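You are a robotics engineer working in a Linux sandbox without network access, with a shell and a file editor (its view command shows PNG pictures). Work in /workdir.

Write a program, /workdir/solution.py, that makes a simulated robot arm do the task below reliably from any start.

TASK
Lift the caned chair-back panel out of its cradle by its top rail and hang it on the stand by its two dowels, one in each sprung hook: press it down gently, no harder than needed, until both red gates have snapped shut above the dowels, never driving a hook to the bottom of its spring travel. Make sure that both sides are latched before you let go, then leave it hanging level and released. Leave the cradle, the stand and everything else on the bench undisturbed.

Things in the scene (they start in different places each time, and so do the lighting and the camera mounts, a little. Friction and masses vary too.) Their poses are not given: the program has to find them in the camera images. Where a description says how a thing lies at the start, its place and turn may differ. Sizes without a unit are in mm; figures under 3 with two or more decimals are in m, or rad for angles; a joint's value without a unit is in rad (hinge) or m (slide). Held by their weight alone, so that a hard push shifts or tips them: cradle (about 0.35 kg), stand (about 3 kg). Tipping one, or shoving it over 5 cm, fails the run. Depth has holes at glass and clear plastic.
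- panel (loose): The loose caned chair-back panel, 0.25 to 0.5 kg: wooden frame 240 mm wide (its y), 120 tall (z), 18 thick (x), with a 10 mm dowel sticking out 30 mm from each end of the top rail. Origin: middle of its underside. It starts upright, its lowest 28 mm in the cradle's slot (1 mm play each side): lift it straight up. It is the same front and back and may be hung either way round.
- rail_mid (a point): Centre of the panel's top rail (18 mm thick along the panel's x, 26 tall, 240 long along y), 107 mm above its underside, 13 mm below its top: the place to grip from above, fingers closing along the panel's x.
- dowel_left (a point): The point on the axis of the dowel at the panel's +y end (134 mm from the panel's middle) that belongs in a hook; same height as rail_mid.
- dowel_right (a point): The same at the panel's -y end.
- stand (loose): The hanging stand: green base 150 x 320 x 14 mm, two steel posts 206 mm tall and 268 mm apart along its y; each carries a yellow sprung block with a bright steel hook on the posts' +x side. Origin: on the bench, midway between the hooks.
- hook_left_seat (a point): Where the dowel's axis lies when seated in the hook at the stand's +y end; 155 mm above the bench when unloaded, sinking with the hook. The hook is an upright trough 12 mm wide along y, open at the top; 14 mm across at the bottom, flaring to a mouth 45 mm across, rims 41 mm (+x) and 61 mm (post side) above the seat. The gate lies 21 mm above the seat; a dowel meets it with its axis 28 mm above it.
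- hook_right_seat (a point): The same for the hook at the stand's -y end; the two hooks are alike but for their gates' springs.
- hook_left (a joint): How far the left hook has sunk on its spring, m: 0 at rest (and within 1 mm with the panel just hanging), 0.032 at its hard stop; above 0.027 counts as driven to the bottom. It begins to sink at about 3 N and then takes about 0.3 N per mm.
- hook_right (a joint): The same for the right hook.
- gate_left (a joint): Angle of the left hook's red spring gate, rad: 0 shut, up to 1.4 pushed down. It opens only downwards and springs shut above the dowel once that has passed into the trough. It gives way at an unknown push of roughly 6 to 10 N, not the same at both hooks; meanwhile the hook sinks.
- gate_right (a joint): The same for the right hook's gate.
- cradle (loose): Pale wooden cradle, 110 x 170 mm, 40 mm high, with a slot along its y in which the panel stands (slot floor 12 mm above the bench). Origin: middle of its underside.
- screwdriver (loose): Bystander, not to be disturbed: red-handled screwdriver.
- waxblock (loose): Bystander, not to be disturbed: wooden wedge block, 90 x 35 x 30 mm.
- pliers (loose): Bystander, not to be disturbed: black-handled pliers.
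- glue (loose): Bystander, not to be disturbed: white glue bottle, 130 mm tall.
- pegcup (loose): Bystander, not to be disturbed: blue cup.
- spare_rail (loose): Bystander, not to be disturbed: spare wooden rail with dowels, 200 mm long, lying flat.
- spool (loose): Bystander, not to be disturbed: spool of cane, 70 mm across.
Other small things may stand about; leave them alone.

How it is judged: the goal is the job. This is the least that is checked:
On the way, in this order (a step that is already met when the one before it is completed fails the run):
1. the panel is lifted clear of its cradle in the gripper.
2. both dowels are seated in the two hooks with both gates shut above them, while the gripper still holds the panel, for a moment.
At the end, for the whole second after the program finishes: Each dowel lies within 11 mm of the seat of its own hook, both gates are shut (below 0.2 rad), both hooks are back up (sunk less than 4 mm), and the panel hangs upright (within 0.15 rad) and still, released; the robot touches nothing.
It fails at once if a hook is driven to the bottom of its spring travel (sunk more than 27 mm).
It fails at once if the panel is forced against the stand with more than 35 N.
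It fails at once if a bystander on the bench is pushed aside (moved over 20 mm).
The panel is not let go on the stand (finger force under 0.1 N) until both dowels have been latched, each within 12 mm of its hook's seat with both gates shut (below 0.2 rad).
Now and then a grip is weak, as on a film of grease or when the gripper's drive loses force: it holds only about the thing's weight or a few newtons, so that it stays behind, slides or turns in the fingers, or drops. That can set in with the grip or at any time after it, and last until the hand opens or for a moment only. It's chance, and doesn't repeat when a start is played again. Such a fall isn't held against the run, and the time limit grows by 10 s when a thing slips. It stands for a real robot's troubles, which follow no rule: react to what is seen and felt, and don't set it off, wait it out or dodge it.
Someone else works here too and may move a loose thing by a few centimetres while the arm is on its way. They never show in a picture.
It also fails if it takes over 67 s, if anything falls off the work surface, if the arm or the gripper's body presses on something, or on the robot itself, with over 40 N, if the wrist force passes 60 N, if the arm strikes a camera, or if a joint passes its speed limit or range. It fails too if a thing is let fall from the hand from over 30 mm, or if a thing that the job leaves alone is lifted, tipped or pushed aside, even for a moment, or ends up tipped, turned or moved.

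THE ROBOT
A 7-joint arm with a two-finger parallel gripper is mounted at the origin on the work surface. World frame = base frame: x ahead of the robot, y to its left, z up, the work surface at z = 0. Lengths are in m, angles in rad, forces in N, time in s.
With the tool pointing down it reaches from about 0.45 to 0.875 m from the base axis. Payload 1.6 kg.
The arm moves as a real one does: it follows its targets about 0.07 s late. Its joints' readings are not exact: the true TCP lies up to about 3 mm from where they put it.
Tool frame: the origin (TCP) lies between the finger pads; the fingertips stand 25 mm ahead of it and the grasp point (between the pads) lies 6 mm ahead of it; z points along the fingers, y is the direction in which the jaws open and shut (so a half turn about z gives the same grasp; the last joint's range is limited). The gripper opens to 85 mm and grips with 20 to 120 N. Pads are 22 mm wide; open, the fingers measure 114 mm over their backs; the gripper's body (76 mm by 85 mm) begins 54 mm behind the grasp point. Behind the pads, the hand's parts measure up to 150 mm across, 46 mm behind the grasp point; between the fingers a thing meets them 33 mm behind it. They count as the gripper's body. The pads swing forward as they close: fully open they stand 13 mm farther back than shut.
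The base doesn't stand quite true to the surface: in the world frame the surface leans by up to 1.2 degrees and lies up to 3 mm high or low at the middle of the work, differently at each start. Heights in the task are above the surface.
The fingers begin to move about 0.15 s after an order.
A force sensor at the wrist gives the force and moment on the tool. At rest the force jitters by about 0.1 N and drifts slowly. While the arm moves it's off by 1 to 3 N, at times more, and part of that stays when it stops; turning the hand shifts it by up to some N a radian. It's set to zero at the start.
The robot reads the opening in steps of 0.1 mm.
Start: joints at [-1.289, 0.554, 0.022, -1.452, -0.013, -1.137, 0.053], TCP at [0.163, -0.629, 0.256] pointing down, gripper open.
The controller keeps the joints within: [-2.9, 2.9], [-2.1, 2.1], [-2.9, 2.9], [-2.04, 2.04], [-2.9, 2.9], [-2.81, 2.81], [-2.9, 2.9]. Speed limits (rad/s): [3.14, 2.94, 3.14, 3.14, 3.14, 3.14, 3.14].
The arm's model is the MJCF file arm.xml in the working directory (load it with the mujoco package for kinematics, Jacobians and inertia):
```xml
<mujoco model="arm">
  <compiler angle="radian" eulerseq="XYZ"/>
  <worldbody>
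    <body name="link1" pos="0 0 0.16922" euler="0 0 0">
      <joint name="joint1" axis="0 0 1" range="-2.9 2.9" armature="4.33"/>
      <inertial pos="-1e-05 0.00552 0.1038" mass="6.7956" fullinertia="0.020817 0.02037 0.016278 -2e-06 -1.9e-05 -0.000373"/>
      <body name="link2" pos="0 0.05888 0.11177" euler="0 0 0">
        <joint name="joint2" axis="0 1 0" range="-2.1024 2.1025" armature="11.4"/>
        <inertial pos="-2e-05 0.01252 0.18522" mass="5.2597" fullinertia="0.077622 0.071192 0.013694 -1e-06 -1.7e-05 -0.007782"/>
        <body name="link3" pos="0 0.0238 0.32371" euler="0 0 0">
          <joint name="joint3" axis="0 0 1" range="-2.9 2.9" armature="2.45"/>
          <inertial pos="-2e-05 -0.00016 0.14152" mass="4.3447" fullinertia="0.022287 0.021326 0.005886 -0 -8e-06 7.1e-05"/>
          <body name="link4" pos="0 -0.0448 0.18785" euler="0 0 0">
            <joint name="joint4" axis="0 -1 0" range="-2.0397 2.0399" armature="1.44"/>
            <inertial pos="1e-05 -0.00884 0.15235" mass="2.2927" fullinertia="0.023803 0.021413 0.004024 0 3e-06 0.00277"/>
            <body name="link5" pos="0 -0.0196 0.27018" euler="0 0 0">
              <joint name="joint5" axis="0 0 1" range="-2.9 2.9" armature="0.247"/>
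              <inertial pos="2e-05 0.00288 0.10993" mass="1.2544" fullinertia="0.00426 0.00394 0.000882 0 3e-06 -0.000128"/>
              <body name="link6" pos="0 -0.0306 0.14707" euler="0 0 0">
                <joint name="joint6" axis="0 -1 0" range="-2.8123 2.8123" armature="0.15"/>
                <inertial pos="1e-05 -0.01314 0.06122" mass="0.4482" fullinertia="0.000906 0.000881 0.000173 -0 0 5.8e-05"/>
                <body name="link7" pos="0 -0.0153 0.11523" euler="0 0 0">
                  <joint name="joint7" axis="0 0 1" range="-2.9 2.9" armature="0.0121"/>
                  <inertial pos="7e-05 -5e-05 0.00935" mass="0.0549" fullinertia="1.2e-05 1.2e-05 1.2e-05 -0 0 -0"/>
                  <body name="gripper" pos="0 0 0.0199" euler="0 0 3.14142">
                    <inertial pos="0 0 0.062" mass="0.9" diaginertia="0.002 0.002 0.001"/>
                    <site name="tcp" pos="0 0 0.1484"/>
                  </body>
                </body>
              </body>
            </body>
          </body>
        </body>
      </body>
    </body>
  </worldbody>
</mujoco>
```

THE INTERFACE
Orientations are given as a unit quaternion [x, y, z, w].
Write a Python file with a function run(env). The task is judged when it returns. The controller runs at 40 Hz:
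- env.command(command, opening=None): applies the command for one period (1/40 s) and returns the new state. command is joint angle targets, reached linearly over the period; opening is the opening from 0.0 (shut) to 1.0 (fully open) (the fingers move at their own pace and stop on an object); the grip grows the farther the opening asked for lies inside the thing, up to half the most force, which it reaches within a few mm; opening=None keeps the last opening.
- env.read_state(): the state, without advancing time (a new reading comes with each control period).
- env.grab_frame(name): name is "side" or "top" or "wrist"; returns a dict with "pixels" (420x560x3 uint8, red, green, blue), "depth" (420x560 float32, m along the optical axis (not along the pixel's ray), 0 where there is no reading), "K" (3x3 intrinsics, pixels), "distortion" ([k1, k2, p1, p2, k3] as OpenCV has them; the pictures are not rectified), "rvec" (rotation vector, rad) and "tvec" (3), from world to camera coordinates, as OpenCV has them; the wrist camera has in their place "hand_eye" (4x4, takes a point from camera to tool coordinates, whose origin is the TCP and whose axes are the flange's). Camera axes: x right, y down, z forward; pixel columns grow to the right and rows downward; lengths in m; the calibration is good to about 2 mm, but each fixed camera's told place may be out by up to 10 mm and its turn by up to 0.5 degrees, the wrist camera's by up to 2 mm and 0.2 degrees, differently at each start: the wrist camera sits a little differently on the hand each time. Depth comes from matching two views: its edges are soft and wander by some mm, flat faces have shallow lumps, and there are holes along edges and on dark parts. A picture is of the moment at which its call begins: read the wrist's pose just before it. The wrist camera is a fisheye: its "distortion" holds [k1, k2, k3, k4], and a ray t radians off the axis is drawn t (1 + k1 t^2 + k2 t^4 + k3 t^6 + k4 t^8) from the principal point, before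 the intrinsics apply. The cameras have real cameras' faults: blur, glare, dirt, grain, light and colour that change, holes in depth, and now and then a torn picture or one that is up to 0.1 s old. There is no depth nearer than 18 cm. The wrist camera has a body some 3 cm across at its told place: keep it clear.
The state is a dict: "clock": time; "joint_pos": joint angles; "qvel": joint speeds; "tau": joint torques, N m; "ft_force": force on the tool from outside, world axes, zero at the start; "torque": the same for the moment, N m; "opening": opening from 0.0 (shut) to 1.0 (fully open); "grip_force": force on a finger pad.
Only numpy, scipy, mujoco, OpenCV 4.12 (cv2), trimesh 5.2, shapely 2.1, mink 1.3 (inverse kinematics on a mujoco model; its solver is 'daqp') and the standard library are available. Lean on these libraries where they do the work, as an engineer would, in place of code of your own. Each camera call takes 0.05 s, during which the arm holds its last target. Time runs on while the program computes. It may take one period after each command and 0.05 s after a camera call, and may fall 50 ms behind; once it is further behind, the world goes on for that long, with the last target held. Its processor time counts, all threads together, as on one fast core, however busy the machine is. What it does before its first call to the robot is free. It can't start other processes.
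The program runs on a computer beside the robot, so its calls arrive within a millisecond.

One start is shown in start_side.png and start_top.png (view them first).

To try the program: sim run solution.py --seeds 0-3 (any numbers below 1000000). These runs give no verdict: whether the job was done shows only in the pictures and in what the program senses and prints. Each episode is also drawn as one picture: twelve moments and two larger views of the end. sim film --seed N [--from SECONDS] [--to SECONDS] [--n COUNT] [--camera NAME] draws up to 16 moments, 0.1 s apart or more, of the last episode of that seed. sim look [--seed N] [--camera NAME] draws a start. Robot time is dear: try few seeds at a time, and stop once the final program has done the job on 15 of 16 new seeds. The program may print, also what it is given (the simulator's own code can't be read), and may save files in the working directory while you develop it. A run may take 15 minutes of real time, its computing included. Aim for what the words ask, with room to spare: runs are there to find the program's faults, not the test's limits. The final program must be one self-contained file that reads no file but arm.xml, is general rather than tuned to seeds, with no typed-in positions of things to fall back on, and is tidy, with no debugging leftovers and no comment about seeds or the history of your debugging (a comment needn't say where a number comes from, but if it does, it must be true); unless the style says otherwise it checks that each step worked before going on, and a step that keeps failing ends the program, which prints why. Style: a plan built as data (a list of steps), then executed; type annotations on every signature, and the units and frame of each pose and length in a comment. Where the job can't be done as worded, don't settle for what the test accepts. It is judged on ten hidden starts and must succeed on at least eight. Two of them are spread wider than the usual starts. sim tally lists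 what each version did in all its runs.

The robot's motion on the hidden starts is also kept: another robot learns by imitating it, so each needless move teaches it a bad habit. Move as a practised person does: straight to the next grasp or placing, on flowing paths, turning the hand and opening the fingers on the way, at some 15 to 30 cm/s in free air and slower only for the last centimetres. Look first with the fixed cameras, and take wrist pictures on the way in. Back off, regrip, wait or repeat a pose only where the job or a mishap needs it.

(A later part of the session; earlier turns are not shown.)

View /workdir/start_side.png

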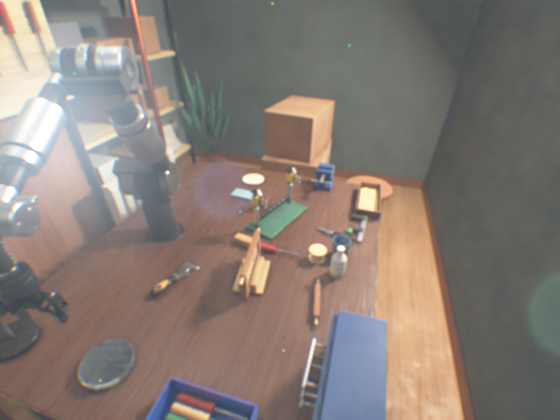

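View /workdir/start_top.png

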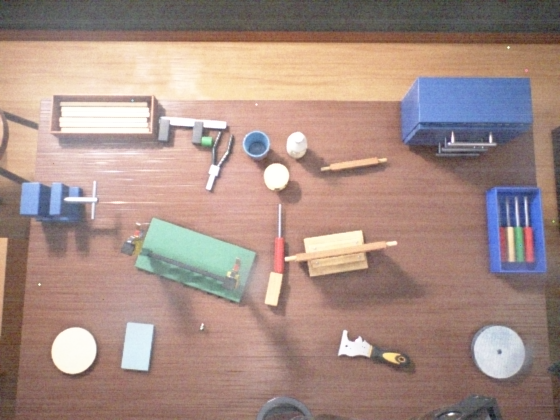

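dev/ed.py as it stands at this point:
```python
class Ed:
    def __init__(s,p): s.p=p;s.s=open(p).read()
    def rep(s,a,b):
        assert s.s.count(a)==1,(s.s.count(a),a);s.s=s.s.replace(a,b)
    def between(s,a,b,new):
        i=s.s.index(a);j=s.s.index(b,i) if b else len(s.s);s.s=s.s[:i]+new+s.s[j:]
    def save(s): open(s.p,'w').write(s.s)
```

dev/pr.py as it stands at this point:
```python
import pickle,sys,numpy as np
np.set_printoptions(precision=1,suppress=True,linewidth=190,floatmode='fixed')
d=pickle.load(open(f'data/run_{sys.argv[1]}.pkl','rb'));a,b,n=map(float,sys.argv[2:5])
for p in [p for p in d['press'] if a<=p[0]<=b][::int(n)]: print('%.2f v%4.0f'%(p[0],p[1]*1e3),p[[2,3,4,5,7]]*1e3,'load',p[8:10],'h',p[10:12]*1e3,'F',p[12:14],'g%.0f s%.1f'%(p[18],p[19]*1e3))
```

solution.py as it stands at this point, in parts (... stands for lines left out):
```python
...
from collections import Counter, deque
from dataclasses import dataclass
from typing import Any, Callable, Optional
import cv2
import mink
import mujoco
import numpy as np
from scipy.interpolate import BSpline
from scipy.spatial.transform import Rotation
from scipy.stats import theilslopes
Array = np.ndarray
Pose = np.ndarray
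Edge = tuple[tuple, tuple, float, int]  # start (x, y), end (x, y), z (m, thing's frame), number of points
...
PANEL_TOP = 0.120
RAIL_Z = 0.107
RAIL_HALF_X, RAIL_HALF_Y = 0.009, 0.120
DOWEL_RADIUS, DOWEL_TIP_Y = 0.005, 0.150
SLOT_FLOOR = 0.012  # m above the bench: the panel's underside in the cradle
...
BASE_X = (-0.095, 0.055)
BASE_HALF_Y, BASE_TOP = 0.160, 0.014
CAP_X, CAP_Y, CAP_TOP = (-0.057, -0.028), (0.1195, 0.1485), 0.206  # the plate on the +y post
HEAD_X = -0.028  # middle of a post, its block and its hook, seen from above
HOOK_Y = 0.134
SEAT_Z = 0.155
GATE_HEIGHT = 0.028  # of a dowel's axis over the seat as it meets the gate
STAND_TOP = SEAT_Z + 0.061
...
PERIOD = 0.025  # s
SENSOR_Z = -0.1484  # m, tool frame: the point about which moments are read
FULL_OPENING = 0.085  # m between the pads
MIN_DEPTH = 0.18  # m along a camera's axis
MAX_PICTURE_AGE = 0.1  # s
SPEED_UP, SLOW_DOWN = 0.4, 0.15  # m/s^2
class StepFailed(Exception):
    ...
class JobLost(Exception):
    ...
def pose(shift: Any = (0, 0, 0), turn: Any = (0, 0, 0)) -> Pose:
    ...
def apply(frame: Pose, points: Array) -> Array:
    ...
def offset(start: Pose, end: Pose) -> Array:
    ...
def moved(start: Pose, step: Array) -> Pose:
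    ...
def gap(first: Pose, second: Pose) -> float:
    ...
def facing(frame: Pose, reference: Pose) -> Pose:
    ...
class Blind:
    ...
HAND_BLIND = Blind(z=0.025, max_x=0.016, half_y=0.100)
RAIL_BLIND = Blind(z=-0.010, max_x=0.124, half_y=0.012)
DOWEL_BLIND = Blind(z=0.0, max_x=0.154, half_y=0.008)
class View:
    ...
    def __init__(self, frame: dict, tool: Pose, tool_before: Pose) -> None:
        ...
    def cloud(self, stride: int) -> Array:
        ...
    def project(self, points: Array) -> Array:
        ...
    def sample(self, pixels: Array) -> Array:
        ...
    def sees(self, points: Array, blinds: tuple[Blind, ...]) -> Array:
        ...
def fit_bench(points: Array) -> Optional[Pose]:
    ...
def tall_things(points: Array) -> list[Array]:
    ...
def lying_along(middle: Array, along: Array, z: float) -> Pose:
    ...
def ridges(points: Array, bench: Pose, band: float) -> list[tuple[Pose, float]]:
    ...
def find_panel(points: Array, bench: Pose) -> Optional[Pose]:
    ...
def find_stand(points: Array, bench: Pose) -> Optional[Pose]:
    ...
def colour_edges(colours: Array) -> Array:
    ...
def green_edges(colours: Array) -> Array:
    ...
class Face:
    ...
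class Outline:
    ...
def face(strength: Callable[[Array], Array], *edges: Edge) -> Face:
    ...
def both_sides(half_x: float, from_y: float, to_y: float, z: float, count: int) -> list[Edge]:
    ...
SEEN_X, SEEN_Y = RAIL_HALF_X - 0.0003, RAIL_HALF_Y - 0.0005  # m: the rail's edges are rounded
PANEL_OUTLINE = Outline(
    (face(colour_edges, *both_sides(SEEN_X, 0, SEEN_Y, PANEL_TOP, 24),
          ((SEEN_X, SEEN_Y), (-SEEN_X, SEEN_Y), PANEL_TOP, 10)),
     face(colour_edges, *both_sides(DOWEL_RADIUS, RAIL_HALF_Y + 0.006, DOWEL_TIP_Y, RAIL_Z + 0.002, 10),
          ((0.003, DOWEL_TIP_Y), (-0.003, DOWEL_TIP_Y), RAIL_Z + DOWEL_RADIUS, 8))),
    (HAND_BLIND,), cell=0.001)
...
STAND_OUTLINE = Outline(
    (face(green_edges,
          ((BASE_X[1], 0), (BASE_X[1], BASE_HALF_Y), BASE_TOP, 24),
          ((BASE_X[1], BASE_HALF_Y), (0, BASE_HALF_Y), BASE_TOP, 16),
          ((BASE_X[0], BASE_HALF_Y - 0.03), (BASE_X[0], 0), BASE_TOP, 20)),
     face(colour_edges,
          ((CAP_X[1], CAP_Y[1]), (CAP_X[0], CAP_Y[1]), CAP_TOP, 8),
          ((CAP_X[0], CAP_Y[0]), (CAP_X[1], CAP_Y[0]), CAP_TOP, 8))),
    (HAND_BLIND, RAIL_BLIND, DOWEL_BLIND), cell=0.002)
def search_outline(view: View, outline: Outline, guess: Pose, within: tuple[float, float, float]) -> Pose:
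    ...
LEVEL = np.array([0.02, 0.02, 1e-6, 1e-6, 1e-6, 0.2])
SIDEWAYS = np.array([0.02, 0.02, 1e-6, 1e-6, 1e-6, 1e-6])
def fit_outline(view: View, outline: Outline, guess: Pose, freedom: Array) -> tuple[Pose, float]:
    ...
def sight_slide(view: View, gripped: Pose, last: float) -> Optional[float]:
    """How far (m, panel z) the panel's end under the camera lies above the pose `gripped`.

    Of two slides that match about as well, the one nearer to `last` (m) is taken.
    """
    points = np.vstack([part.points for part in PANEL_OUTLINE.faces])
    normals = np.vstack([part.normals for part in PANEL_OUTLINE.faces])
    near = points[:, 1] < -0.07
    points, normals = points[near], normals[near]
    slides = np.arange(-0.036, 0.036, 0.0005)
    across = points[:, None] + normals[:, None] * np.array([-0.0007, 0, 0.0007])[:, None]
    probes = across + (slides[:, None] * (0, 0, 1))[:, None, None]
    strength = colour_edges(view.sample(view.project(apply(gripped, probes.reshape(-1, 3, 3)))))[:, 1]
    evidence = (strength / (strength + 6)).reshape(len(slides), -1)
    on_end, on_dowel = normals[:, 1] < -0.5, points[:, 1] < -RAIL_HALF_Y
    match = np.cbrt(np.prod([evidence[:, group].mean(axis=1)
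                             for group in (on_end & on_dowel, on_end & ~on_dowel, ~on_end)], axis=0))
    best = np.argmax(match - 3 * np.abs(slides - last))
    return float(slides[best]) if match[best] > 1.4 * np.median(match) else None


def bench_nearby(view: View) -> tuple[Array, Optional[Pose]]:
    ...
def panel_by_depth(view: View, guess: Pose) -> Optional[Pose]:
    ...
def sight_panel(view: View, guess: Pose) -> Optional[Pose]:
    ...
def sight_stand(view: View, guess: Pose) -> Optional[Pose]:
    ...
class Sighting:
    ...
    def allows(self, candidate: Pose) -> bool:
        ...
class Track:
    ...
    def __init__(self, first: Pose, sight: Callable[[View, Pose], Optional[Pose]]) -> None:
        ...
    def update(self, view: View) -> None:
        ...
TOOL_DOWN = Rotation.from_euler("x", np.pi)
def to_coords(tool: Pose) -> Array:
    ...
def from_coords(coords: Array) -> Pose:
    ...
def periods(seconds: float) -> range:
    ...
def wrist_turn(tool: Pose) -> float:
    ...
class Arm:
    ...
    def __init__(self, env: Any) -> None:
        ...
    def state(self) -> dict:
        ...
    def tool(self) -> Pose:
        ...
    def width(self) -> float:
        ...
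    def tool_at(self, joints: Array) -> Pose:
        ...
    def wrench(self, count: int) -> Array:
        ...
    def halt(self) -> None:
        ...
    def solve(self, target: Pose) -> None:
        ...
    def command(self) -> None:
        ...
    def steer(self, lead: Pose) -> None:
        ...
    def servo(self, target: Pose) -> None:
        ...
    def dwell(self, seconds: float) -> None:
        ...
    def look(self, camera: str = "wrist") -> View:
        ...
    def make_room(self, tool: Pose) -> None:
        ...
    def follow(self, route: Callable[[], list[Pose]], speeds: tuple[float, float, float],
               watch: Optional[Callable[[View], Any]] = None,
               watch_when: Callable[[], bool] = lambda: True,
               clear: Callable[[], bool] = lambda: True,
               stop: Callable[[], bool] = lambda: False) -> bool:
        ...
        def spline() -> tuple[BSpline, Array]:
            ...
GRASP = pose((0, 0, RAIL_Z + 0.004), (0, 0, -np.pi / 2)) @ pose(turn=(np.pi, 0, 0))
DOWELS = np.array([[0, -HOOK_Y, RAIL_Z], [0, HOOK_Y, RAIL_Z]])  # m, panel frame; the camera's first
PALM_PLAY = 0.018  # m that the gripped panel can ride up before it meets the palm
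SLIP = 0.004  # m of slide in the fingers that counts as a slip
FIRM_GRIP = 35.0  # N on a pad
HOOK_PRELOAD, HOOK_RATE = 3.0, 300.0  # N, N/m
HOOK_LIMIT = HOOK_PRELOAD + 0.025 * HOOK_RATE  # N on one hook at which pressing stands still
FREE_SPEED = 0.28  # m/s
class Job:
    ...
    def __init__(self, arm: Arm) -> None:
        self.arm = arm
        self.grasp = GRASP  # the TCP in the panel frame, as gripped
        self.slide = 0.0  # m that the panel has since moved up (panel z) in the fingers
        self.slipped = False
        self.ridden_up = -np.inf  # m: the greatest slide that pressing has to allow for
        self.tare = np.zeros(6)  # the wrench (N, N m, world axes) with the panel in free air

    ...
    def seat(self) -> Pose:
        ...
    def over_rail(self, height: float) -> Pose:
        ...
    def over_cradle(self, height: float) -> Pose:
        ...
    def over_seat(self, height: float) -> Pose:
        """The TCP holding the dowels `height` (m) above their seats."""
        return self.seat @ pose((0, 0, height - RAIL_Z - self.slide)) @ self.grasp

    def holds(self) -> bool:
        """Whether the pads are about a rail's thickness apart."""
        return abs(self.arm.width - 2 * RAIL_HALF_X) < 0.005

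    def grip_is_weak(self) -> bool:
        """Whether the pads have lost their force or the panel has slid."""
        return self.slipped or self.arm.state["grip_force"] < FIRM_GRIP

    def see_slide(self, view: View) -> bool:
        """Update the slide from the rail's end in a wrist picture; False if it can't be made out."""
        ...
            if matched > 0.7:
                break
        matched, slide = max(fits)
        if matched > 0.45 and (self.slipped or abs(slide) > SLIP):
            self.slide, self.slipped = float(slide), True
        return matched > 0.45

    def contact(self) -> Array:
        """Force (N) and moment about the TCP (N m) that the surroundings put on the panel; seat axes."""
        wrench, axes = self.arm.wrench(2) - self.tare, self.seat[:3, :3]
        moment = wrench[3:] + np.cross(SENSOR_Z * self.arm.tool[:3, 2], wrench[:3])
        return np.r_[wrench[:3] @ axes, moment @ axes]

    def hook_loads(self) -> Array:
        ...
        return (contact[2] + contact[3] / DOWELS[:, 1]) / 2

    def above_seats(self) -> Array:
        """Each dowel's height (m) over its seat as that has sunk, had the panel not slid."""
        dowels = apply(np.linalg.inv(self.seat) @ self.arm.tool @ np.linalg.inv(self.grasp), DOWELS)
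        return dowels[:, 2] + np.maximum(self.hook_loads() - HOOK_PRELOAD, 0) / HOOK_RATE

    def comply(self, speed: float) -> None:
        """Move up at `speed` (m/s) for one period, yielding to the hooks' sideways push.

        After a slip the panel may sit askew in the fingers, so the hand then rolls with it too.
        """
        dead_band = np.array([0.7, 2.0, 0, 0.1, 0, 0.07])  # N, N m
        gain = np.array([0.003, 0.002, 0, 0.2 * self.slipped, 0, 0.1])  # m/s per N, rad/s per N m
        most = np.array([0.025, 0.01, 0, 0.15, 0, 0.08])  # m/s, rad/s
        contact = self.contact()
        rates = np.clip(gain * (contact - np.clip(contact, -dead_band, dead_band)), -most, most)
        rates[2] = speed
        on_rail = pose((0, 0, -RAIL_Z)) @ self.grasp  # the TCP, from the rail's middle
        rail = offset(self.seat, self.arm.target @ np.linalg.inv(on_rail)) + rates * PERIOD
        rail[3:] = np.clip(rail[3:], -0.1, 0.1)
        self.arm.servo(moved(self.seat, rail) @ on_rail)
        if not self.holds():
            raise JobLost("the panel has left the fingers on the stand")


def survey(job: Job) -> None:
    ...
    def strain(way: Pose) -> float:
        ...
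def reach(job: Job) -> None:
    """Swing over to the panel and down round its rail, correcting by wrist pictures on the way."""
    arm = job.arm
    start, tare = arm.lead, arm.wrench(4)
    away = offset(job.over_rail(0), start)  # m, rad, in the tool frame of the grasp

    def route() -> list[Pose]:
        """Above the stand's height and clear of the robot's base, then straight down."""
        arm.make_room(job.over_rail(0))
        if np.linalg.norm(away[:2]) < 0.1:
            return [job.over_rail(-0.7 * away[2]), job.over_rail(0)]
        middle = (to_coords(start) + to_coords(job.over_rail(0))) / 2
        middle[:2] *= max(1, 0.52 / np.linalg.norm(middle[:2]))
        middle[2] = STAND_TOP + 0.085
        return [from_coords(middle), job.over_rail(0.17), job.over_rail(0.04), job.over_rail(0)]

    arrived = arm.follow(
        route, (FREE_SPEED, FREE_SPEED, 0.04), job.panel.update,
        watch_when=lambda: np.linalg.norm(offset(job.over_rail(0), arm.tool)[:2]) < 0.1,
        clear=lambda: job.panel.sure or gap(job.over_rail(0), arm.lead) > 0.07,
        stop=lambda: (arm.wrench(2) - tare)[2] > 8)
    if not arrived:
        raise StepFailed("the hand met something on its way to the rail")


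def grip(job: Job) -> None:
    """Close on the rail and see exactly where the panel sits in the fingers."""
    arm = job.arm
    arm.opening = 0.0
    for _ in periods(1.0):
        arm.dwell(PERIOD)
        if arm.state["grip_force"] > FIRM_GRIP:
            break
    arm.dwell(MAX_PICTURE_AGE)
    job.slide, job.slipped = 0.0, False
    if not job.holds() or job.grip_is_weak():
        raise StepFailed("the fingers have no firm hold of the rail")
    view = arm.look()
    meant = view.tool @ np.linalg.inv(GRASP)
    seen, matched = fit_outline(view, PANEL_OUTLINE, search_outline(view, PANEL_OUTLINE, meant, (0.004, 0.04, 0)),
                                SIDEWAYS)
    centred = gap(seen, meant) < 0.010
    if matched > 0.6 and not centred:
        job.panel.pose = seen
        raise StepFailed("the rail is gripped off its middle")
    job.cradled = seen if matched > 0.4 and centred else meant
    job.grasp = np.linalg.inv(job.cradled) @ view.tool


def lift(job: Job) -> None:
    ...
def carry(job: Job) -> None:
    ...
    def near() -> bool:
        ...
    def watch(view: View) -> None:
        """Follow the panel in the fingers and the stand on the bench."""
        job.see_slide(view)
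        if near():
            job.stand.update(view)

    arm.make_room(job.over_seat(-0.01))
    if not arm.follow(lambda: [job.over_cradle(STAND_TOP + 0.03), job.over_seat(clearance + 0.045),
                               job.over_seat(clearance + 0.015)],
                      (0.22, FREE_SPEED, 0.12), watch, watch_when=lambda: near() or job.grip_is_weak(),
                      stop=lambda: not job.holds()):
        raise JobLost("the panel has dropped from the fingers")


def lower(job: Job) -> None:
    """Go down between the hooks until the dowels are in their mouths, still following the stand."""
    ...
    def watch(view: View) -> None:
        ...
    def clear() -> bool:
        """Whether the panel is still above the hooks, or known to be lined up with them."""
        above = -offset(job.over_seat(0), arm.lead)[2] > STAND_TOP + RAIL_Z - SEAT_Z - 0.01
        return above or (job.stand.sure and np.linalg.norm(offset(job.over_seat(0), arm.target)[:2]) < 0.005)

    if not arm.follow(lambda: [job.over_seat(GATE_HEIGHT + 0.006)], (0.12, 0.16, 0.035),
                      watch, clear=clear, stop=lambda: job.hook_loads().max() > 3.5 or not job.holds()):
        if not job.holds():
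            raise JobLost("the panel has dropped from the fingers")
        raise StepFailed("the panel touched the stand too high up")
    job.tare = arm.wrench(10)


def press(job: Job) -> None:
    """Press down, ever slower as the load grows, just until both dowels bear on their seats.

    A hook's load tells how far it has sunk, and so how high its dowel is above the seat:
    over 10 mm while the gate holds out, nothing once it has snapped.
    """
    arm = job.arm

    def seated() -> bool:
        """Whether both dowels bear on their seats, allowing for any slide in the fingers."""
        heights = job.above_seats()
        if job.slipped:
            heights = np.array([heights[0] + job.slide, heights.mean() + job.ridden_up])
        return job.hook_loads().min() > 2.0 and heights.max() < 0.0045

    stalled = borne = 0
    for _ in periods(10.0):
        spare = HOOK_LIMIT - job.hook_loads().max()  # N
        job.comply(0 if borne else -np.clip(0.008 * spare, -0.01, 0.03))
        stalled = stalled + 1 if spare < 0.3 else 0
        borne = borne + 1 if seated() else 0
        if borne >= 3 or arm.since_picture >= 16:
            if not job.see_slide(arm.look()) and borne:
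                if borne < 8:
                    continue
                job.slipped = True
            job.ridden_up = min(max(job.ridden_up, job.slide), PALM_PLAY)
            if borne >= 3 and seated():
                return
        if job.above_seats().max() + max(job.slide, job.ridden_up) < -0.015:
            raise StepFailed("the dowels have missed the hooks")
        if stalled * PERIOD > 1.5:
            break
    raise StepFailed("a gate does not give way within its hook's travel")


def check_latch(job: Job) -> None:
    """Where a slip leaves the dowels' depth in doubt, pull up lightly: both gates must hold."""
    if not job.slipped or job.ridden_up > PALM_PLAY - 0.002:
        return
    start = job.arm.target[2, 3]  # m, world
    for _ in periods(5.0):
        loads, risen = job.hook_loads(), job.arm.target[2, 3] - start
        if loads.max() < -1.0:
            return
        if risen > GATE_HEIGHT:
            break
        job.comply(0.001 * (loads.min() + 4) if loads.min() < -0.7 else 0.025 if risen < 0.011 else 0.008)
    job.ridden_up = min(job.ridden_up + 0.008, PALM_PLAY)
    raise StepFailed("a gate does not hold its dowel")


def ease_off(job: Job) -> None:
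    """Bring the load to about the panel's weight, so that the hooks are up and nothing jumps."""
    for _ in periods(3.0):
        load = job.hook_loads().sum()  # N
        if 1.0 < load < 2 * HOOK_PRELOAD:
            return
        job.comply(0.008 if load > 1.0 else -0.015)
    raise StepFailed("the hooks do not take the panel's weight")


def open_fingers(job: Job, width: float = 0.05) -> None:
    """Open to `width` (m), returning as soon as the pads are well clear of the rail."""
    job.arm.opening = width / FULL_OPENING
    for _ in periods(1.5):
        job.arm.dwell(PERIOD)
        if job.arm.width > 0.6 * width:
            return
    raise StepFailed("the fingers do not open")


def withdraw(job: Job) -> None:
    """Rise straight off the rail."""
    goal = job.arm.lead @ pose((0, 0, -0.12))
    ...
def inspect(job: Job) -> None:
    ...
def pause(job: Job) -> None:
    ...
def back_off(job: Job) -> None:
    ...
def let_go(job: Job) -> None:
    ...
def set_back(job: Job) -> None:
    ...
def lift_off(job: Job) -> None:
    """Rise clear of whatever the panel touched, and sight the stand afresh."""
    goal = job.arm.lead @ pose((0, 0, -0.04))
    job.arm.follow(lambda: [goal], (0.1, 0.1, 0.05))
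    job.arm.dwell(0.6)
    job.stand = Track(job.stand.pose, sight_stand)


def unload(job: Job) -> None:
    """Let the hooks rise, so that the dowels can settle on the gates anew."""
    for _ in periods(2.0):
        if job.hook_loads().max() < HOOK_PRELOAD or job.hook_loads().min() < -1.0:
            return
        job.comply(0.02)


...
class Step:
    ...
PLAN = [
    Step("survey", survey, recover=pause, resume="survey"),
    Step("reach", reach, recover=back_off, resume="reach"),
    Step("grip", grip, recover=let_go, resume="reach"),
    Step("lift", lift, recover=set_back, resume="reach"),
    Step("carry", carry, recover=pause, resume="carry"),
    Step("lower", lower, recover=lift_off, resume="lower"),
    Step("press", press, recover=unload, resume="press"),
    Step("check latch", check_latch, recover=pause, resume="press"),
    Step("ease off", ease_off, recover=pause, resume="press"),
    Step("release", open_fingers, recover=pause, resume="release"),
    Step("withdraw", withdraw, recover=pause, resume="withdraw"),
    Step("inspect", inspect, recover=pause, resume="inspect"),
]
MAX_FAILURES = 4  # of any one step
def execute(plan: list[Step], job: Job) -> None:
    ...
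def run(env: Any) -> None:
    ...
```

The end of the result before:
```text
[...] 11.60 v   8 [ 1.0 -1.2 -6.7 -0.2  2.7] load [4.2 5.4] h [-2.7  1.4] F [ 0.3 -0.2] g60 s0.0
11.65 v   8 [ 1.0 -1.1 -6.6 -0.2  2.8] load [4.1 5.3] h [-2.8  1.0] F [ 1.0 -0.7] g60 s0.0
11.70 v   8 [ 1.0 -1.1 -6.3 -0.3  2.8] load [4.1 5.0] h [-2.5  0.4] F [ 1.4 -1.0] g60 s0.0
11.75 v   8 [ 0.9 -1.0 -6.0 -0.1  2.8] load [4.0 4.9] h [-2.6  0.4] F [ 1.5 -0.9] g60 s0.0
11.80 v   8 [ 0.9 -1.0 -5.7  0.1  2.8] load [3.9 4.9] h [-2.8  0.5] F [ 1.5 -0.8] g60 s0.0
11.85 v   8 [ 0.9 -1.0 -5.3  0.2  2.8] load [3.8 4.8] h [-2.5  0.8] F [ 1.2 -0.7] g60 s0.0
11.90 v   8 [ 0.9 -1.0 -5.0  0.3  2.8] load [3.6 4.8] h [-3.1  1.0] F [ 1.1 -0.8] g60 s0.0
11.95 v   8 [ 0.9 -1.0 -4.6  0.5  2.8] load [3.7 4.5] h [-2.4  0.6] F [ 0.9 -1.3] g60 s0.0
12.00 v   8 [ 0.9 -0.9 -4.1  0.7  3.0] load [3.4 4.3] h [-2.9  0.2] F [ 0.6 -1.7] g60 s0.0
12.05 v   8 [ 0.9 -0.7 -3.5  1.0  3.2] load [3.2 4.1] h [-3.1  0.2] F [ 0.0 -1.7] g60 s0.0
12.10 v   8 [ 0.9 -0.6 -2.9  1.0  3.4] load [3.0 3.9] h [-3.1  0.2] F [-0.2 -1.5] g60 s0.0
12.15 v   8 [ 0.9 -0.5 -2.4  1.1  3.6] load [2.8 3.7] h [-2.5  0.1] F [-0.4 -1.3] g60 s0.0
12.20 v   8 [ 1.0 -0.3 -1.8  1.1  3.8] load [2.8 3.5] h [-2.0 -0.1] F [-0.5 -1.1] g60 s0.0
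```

```bash
cd /workdir; python - <<'E'
import sys;sys.path.insert(0,'dev')
from ed import Ed
e=Ed('solution.py')
e.rep("1.4 * np.median(match)","1.6 * np.median(match)")
e.between("        self.slipped = False\n        self.ridden_up","        self.tare = np.zeros",'''        self.last_seen_slide = 0.0  # m
        self.slipped_pressing = False
        self.ridden_up = 0.0  # m of upward slide at the rail's middle that pressing allows for
''')
e.between("    def grip_is_weak","    def contact",'''    def squeezes(self) -> bool:
        """Whether the pads have their force."""
        return self.arm.state["grip_force"] > FIRM_GRIP

    def grip_is_weak(self) -> bool:
        """Whether the pads have lost their force or the panel has slid."""
        return abs(self.slide) > SLIP or not self.squeezes()

    def see_slide(self, view: View) -> bool:
        """Update the slide, for which two pictures must agree; True if this one bears it out."""
        seen = sight_slide(view, view.tool @ np.linalg.inv(self.grasp), self.slide)
        if seen is None:
            return False
        agreed = float(np.median([self.slide, self.last_seen_slide, seen]))
        if abs(agreed - self.slide) > SLIP / 2:
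            self.slide = agreed
        self.last_seen_slide = seen
        return abs(seen - self.slide) < SLIP

''')
e.rep("After a slip the panel may sit askew in the fingers, so the hand then rolls with it too.","After a long slide the panel may sit askew in a firm grip, so the hand then rolls as well.")
e.rep("        dead_band = np","        askew = abs(self.slide) > 2 * SLIP and self.squeezes()\n        dead_band = np")
e.rep("0.2 * self.slipped","0.2 * askew")
e.rep("job.slide, job.slipped = 0.0, False","job.slide = job.last_seen_slide = 0.0")
e.rep('''        raise JobLost("the panel has dropped from the fingers")


def lower''','''        raise JobLost("the panel has dropped from the fingers")
    job.tare = arm.wrench(20)


def lower''')
e.rep("    arm = job.arm\n    job.tare = arm.wrench(20)\n","    arm = job.arm\n")
e.between("def press(","def open_fingers",'''def press(job: Job) -> None:
    """Press down, ever slower as the load grows, just until both dowels bear on their seats.

    A hook's load tells how far it has sunk, and so how high its dowel is above the seat:
    28 mm as it meets the gate, over 10 mm while the gate holds out, nothing after the snap.
    """
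    arm = job.arm
    slide_before = job.slide
    met_at = np.full(2, -np.inf)  # m above its seat at which each dowel first bore on its hook

    def seated() -> bool:
        """Whether both dowels have passed their gates and bear on their seats."""
        heights = job.above_seats()
        if job.hook_loads().min() < 2.0:
            return False
        if job.slipped_pressing:
            ridden_up = job.ridden_up if job.squeezes() else PALM_PLAY
            return heights[0] + job.slide < 0.007 and heights.mean() + ridden_up < 0.004
        return (met_at - heights).min() > 0.020 and heights.max() + job.slide < 0.007 + 2 * abs(job.slide)

    stalled = borne = 0  # periods
    for _ in periods(10.0):
        loads, heights = job.hook_loads(), job.above_seats()
        met_at = np.where(loads > 2.0, np.maximum(met_at, heights), met_at)
        to_go = heights.max() + max(job.slide, job.ridden_up)  # m
        if to_go < -0.02:
            raise StepFailed("the dowels have missed the hooks")
        spare = HOOK_LIMIT - loads.max()  # N
        job.comply(0 if borne else -np.clip(0.008 * spare, -0.01, 0.03 if to_go > 0.018 else 0.018))
        stalled = stalled + 1 if spare < 0.3 else 0
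        borne = borne + 1 if seated() else 0
        if borne >= 3 or arm.since_picture >= (6 if job.grip_is_weak() else 14):
            confirmed = job.see_slide(arm.look())
            job.slipped_pressing |= abs(job.slide - slide_before) > SLIP or not job.squeezes() or borne > 6
            if job.slide > PALM_PLAY - SLIP:
                job.ridden_up = PALM_PLAY
            if borne >= 3 and seated() and (confirmed or borne > 6):
                return
        if stalled * PERIOD > 1.5:
            break
    raise StepFailed("a gate does not give way within its hook's travel")


def check_latch(job: Job) -> None:
    """Where a slip leaves the dowels' depth in doubt, pull up lightly: both gates must hold."""
    if not job.slipped_pressing or job.above_seats().mean() + PALM_PLAY < 0.005:
        return
    start = job.arm.target[2, 3]  # m, world
    for _ in periods(5.0):
        loads, risen = job.hook_loads(), job.arm.target[2, 3] - start
        if loads.max() < -1.0:
            return
        if risen > GATE_HEIGHT or (risen > GATE_HEIGHT / 2 and loads.sum() > 1.0):
            break
        job.comply(0.001 * (loads.min() + 4) if loads.min() < -0.7 else 0.025 if risen < 0.012 else 0.008, roll=True)
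    job.ridden_up = min(job.ridden_up + PALM_PLAY / 2, PALM_PLAY)
    raise StepFailed("a gate does not hold its dowel")


def ease_off(job: Job) -> None:
    """Bring the load to about the hooks' preload, so that they are up and nothing jumps."""
    for _ in periods(3.0):
        load = job.hook_loads().mean()  # N
        if 0.7 < load < HOOK_PRELOAD + 0.3:
            return
        job.comply(0.015 if load > 0.7 else -0.02)
    raise StepFailed("the hooks do not take the panel's weight")


''')
e.rep("def comply(self, speed: float) -> None:","def comply(self, speed: float, roll: bool = False) -> None:")
e.rep("After a long slide the panel may sit askew in a firm grip, so the hand then rolls as well.","The hand also rolls to even out the loads if `roll` is set, or if a long slide may have\n        left the panel askew in a firm grip.")
e.rep("askew = abs(self.slide) > 2 * SLIP and self.squeezes()","roll = roll or (abs(self.slide) > 2 * SLIP and self.squeezes())")
e.rep("0.2 * askew","0.2 * roll")
e.rep("    met_at = np.full(2, -np.inf)  # m above its seat at which each dowel first bore on its hook\n","")
e.rep("(met_at - heights)","(job.met_at - heights)")
e.rep("        met_at = np.where(loads > 2.0, np.maximum(met_at, heights), met_at)","        job.met_at = np.where(loads > 2.0, np.maximum(job.met_at, heights), job.met_at)")
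e.rep("        self.slipped_pressing = False\n","        self.slipped_pressing = False\n        self.met_at = np.full(2, -np.inf)  # m above its seat at which each dowel first bore on its hook\n")
e.between("    goal = job.arm.lead @ pose((0, 0, -0.04))","def unload",'''    goal = job.arm.lead @ pose((0, 0, -0.03))
    job.stand = Track(job.stand.pose, sight_stand)
    job.arm.follow(lambda: [goal], (0.08, 0.08, 0.05), job.stand.update)
    job.arm.dwell(0.15)


''')
e.save()
E
cat > dev/weak.py <<'E'
def OVERRIDE(o):
    n=[s[0] for s in STEPS]
    if o==0 and 'press' in n:
        global _o
        if '_o' not in globals(): _o=17.0/85
        _o+=np.clip((_E.last['grip_force']-4)*0.00015,-.0003,.002)
        return _o
    return o
E
cat solution.py dev/wrap.py dev/weak.py > dev/try.py; sim run dev/try.py --seeds 5-6; python dev/pr.py 0.01045 9 20 4
```

```text
seed 5: stopped at 12.18 s: the arm or the gripper's body pressed on something with over 40 N (gripper body on panel_c0) (12.18 s)
  peaks (forces smoothed over 0.04 s; joint_speed as a share of its limit): {'wrist_N': 7.44, 'joint_speed': 0.24}
  printed:
    Traceback (most recent call last):
      File "/workdir/dev/try.py", line 1114, in run
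        try: _run(e)
             ~~~~^^^
      File "/workdir/dev/try.py", line 1075, in run
        execute(PLAN, Job(Arm(env)))
        ~~~~~~~^^^^^^^^^^^^^^^^^^^^^
      File "/workdir/dev/try.py", line 1060, in execute
        step.action(job)
        ~~~~~~~~~~~^^^^^
      File "/workdir/dev/try.py", line 1107, in f
        _J=j;STEPS.append((st.name,j.arm.state['clock']));st.action(j)
                                                          ~~~~~~~~~^^^
      File "/workdir/dev/try.py", line 899, in press
        job.comply(0 if borne else -np.clip(0.008 * spare, -0.01, 0.03 if to_go > 0.018 else 0.018))
        ~~~~~~~~~~^^^^^^^^^^^^^^^^^^^^^^^^^^^^^^^^^^^^^^^^^^^^^^^^^^^^^^^^^^^^^^^^^^^^^^^^^^^^^^^^^^
      File "/workdir/dev/try.py", line 1100, in _c
        _cp(j,v);PRESS.append(np.r_[j.arm.state['clock'],v,offset(j.seat,j.arm.tool@np.linalg.inv(j.grasp)@pose((0,0,RAIL_Z))),j.hook_loads(),j.above_seats(),j.contact(),j.arm.state['grip_force'],j.slide])
        ~~~^^^^^
      File "/workdir/dev/try.py", line 745, in comply
        self.arm.servo(moved(self.seat, rail) @ on_rail)
        ~~~~~~~~~~~~~~^^^^^^^^^^^^^^^^^^^^^^^^^^^^^^^^^^
      File "/workdir/dev/try.py", line 572, in servo
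        self.command()
        ~~~~~~~~~~~~^^
      File "/workdir/dev/try.py", line 559, in command
        self.states.append(self.env.command(self.solver.q, self.opening))
                           ~~~~~~~~~~~~~~~~^^^^^^^^^^^^^^^^^^^^^^^^^^^^^
      File "/workdir/dev/try.py", line 1089, in command
        s.last=s.e.command(q,o);s.log.append(dict(s.last,cmd=np.array(q),o=o));return s.last
               ~~~~~~~~~~~^^^^^
    Over: ended
    
    During handling of the above exception, another exception occurred:
    
    Traceback (most recent call last):
      File "/workdir/dev/try.py", line 1119, in run
        P=np.array(PRESS);print('peak',P[:,8:10].max(0),'end h',P[-1,10:12]*1e3,'xyz/yaw',P[-1,[2,3,4,7]]*1e3,'inhand',offset(GRASP,_J.grasp)[:2]*1e3,'blind',sum(not s[1] for s in SLIDE),'slip',_J.slipped,round(_J.slide*1e3))
                                                                                                                                                                                                  ^^^^^^^^^^
    AttributeError: 'Job' object has no attribute 'slipped'
    tag 0.01045 grip 4.3 lift 5.0 carry 5.8 lower 7.8 press 9.1
seed 6: stopped at 12.66 s: the arm or the gripper's body pressed on something with over 40 N (gripper body on panel_c0) (12.66 s)
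  peaks (forces smoothed over 0.04 s; joint_speed as a share of its limit): {'wrist_N': 7.32, 'joint_speed': 0.27}
  printed:
    Traceback (most recent call last):
      File "/workdir/dev/try.py", line 1114, in run
        try: _run(e)
             ~~~~^^^
      File "/workdir/dev/try.py", line 1075, in run
        execute(PLAN, Job(Arm(env)))
        ~~~~~~~^^^^^^^^^^^^^^^^^^^^^
      File "/workdir/dev/try.py", line 1060, in execute
        step.action(job)
        ~~~~~~~~~~~^^^^^
      File "/workdir/dev/try.py", line 1107, in f
        _J=j;STEPS.append((st.name,j.arm.state['clock']));st.action(j)
                                                          ~~~~~~~~~^^^
      File "/workdir/dev/try.py", line 936, in ease_off
        job.comply(0.015 if load > 0.7 else -0.02)
        ~~~~~~~~~~^^^^^^^^^^^^^^^^^^^^^^^^^^^^^^^^
      File "/workdir/dev/try.py", line 1100, in _c
        _cp(j,v);PRESS.append(np.r_[j.arm.state['clock'],v,offset(j.seat,j.arm.tool@np.linalg.inv(j.grasp)@pose((0,0,RAIL_Z))),j.hook_loads(),j.above_seats(),j.contact(),j.arm.state['grip_force'],j.slide])
        ~~~^^^^^
      File "/workdir/dev/try.py", line 745, in comply
        self.arm.servo(moved(self.seat, rail) @ on_rail)
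        ~~~~~~~~~~~~~~^^^^^^^^^^^^^^^^^^^^^^^^^^^^^^^^^^
      File "/workdir/dev/try.py", line 572, in servo
        self.command()
        ~~~~~~~~~~~~^^
      File "/workdir/dev/try.py", line 559, in command
        self.states.append(self.env.command(self.solver.q, self.opening))
                           ~~~~~~~~~~~~~~~~^^^^^^^^^^^^^^^^^^^^^^^^^^^^^
      File "/workdir/dev/try.py", line 1089, in command
        s.last=s.e.command(q,o);s.log.append(dict(s.last,cmd=np.array(q),o=o));return s.last
               ~~~~~~~~~~~^^^^^
    Over: ended
    
    During handling of the above exception, another exception occurred:
    
    Traceback (most recent call last):
      File "/workdir/dev/try.py", line 1119, in run
        P=np.array(PRESS);print('peak',P[:,8:10].max(0),'end h',P[-1,10:12]*1e3,'xyz/yaw',P[-1,[2,3,4,7]]*1e3,'inhand',offset(GRASP,_J.grasp)[:2]*1e3,'blind',sum(not s[1] for s in SLIDE),'slip',_J.slipped,round(_J.slide*1e3))
                                                                                                                                                                                                  ^^^^^^^^^^
    AttributeError: 'Job' object has no attribute 'slipped'
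    'lift' failed at 4.0 s: the grip is too weak to lift the panel
    tag -0.01477 grip 3.1 lift 3.8 reach 4.3 grip 4.5 lift 5.0 carry 5.8 lower 8.1 press 9.4 check 12.6 ease  12.6
seed 5 drawn, picture: /workdir/pics/film_19_5.png
seed 6 drawn, picture: /workdir/pics/film_19_6.png
2 run
9.18 v -30 [-0.1 -0.0 40.1  0.0  1.1] load [-0.2 -0.1] h [40.1 40.1] F [-0.2 -0.2] g59 s0.0
9.28 v -30 [-0.1 -0.0 37.4 -0.1  1.2] load [-0.0  0.1] h [37.5 37.4] F [ 0.1 -0.1] g59 s0.0
9.38 v -30 [ 0.3  0.0 35.4  0.2  1.2] load [0.3 0.0] h [35.4 35.4] F [0.4 0.3] g59 s0.0
9.47 v -30 [ 0.2 -0.1 32.4  0.1  1.0] load [-0.1  0.1] h [32.4 32.4] F [-0.0 -0.2] g59 s0.0
9.62 v -30 [-0.1 -0.2 27.8 -0.1  0.8] load [-0.1 -0.2] h [27.9 27.8] F [0.2 0.0] g59 s0.0
9.72 v -30 [ 0.1 -0.2 26.8 -0.2  1.5] load [3.7 3.5] h [29.2 28.5] F [-2.0  0.5] g60 s0.0
9.82 v -30 [ 0.1 -0.2 24.2 -0.1  1.2] load [4.4 4.3] h [28.9 28.5] F [-1.9  0.3] g60 s0.0
9.93 v -30 [ 0.1 -0.2 21.1 -0.2  1.2] load [5.5 4.8] h [29.3 27.0] F [-1.0  0.9] g60 s0.0
10.07 v -30 [ 0.3 -0.2 17.1 -0.3  1.0] load [5.8 5.4] h [26.3 25.1] F [-0.3  0.5] g60 s0.0
10.18 v -30 [ 0.5 -0.2 15.4 -0.2  0.7] load [6.5 5.6] h [27.2 24.0] F [-0.2  0.5] g60 s0.0
10.28 v -30 [ 0.8 -0.3 12.7 -0.3  0.4] load [6.6 5.6] h [24.7 21.4] F [0.6 0.1] g61 s0.0
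10.38 v -27 [ 1.3 -0.4  9.9 -0.6  0.6] load [7.0 5.7] h [23.3 18.8] F [1.3 0.3] g61 s0.0
10.53 v -27 [ 1.7 -0.5  6.0 -1.1  1.5] load [6.8 4.9] h [18.7 12.0] F [2.1 0.3] g60 s0.0
10.62 v -30 [ 1.7 -0.7  3.8 -1.6  2.8] load [ 6.8 -0.0] h [16.7  3.6] F [2.3 0.4] g60 s0.0
10.72 v -30 [ 1.5 -0.5  0.1 -1.1  4.0] load [4.2 2.3] h [ 4.3 -0.0] F [ 3.3 -0.7] g60 s0.0
10.82 v   0 [ 0.7  0.0 -3.3  0.3  3.5] load [4.5 4.2] h [1.6 0.7] F [1.1 1.0] g60 s0.0
10.97 v   8 [ 0.7 -0.0 -4.4 -0.0  4.4] load [4.2 4.4] h [-0.5  0.2] F [0.2 1.3] g60 s0.0
11.07 v   8 [ 0.7 -0.0 -4.3  0.0  4.4] load [4.1 4.2] h [-0.7 -0.2] F [0.2 1.2] g60 s0.0
11.18 v   8 [ 0.7  0.0 -3.6  0.3  3.7] load [3.8 3.6] h [-1.0 -1.5] F [1.3 0.2] g60 s0.0
11.28 v   8 [ 0.4 -0.1 -2.5  0.1  3.7] load [3.4 3.3] h [-1.1 -1.6] F [1.4 0.4] g60 s0.0
11.38 v   8 [ 0.5 -0.1 -1.5 -0.2  3.8] load [3.2 3.0] h [-0.8 -1.5] F [ 0.5 -0.0] g60 s0.0
```

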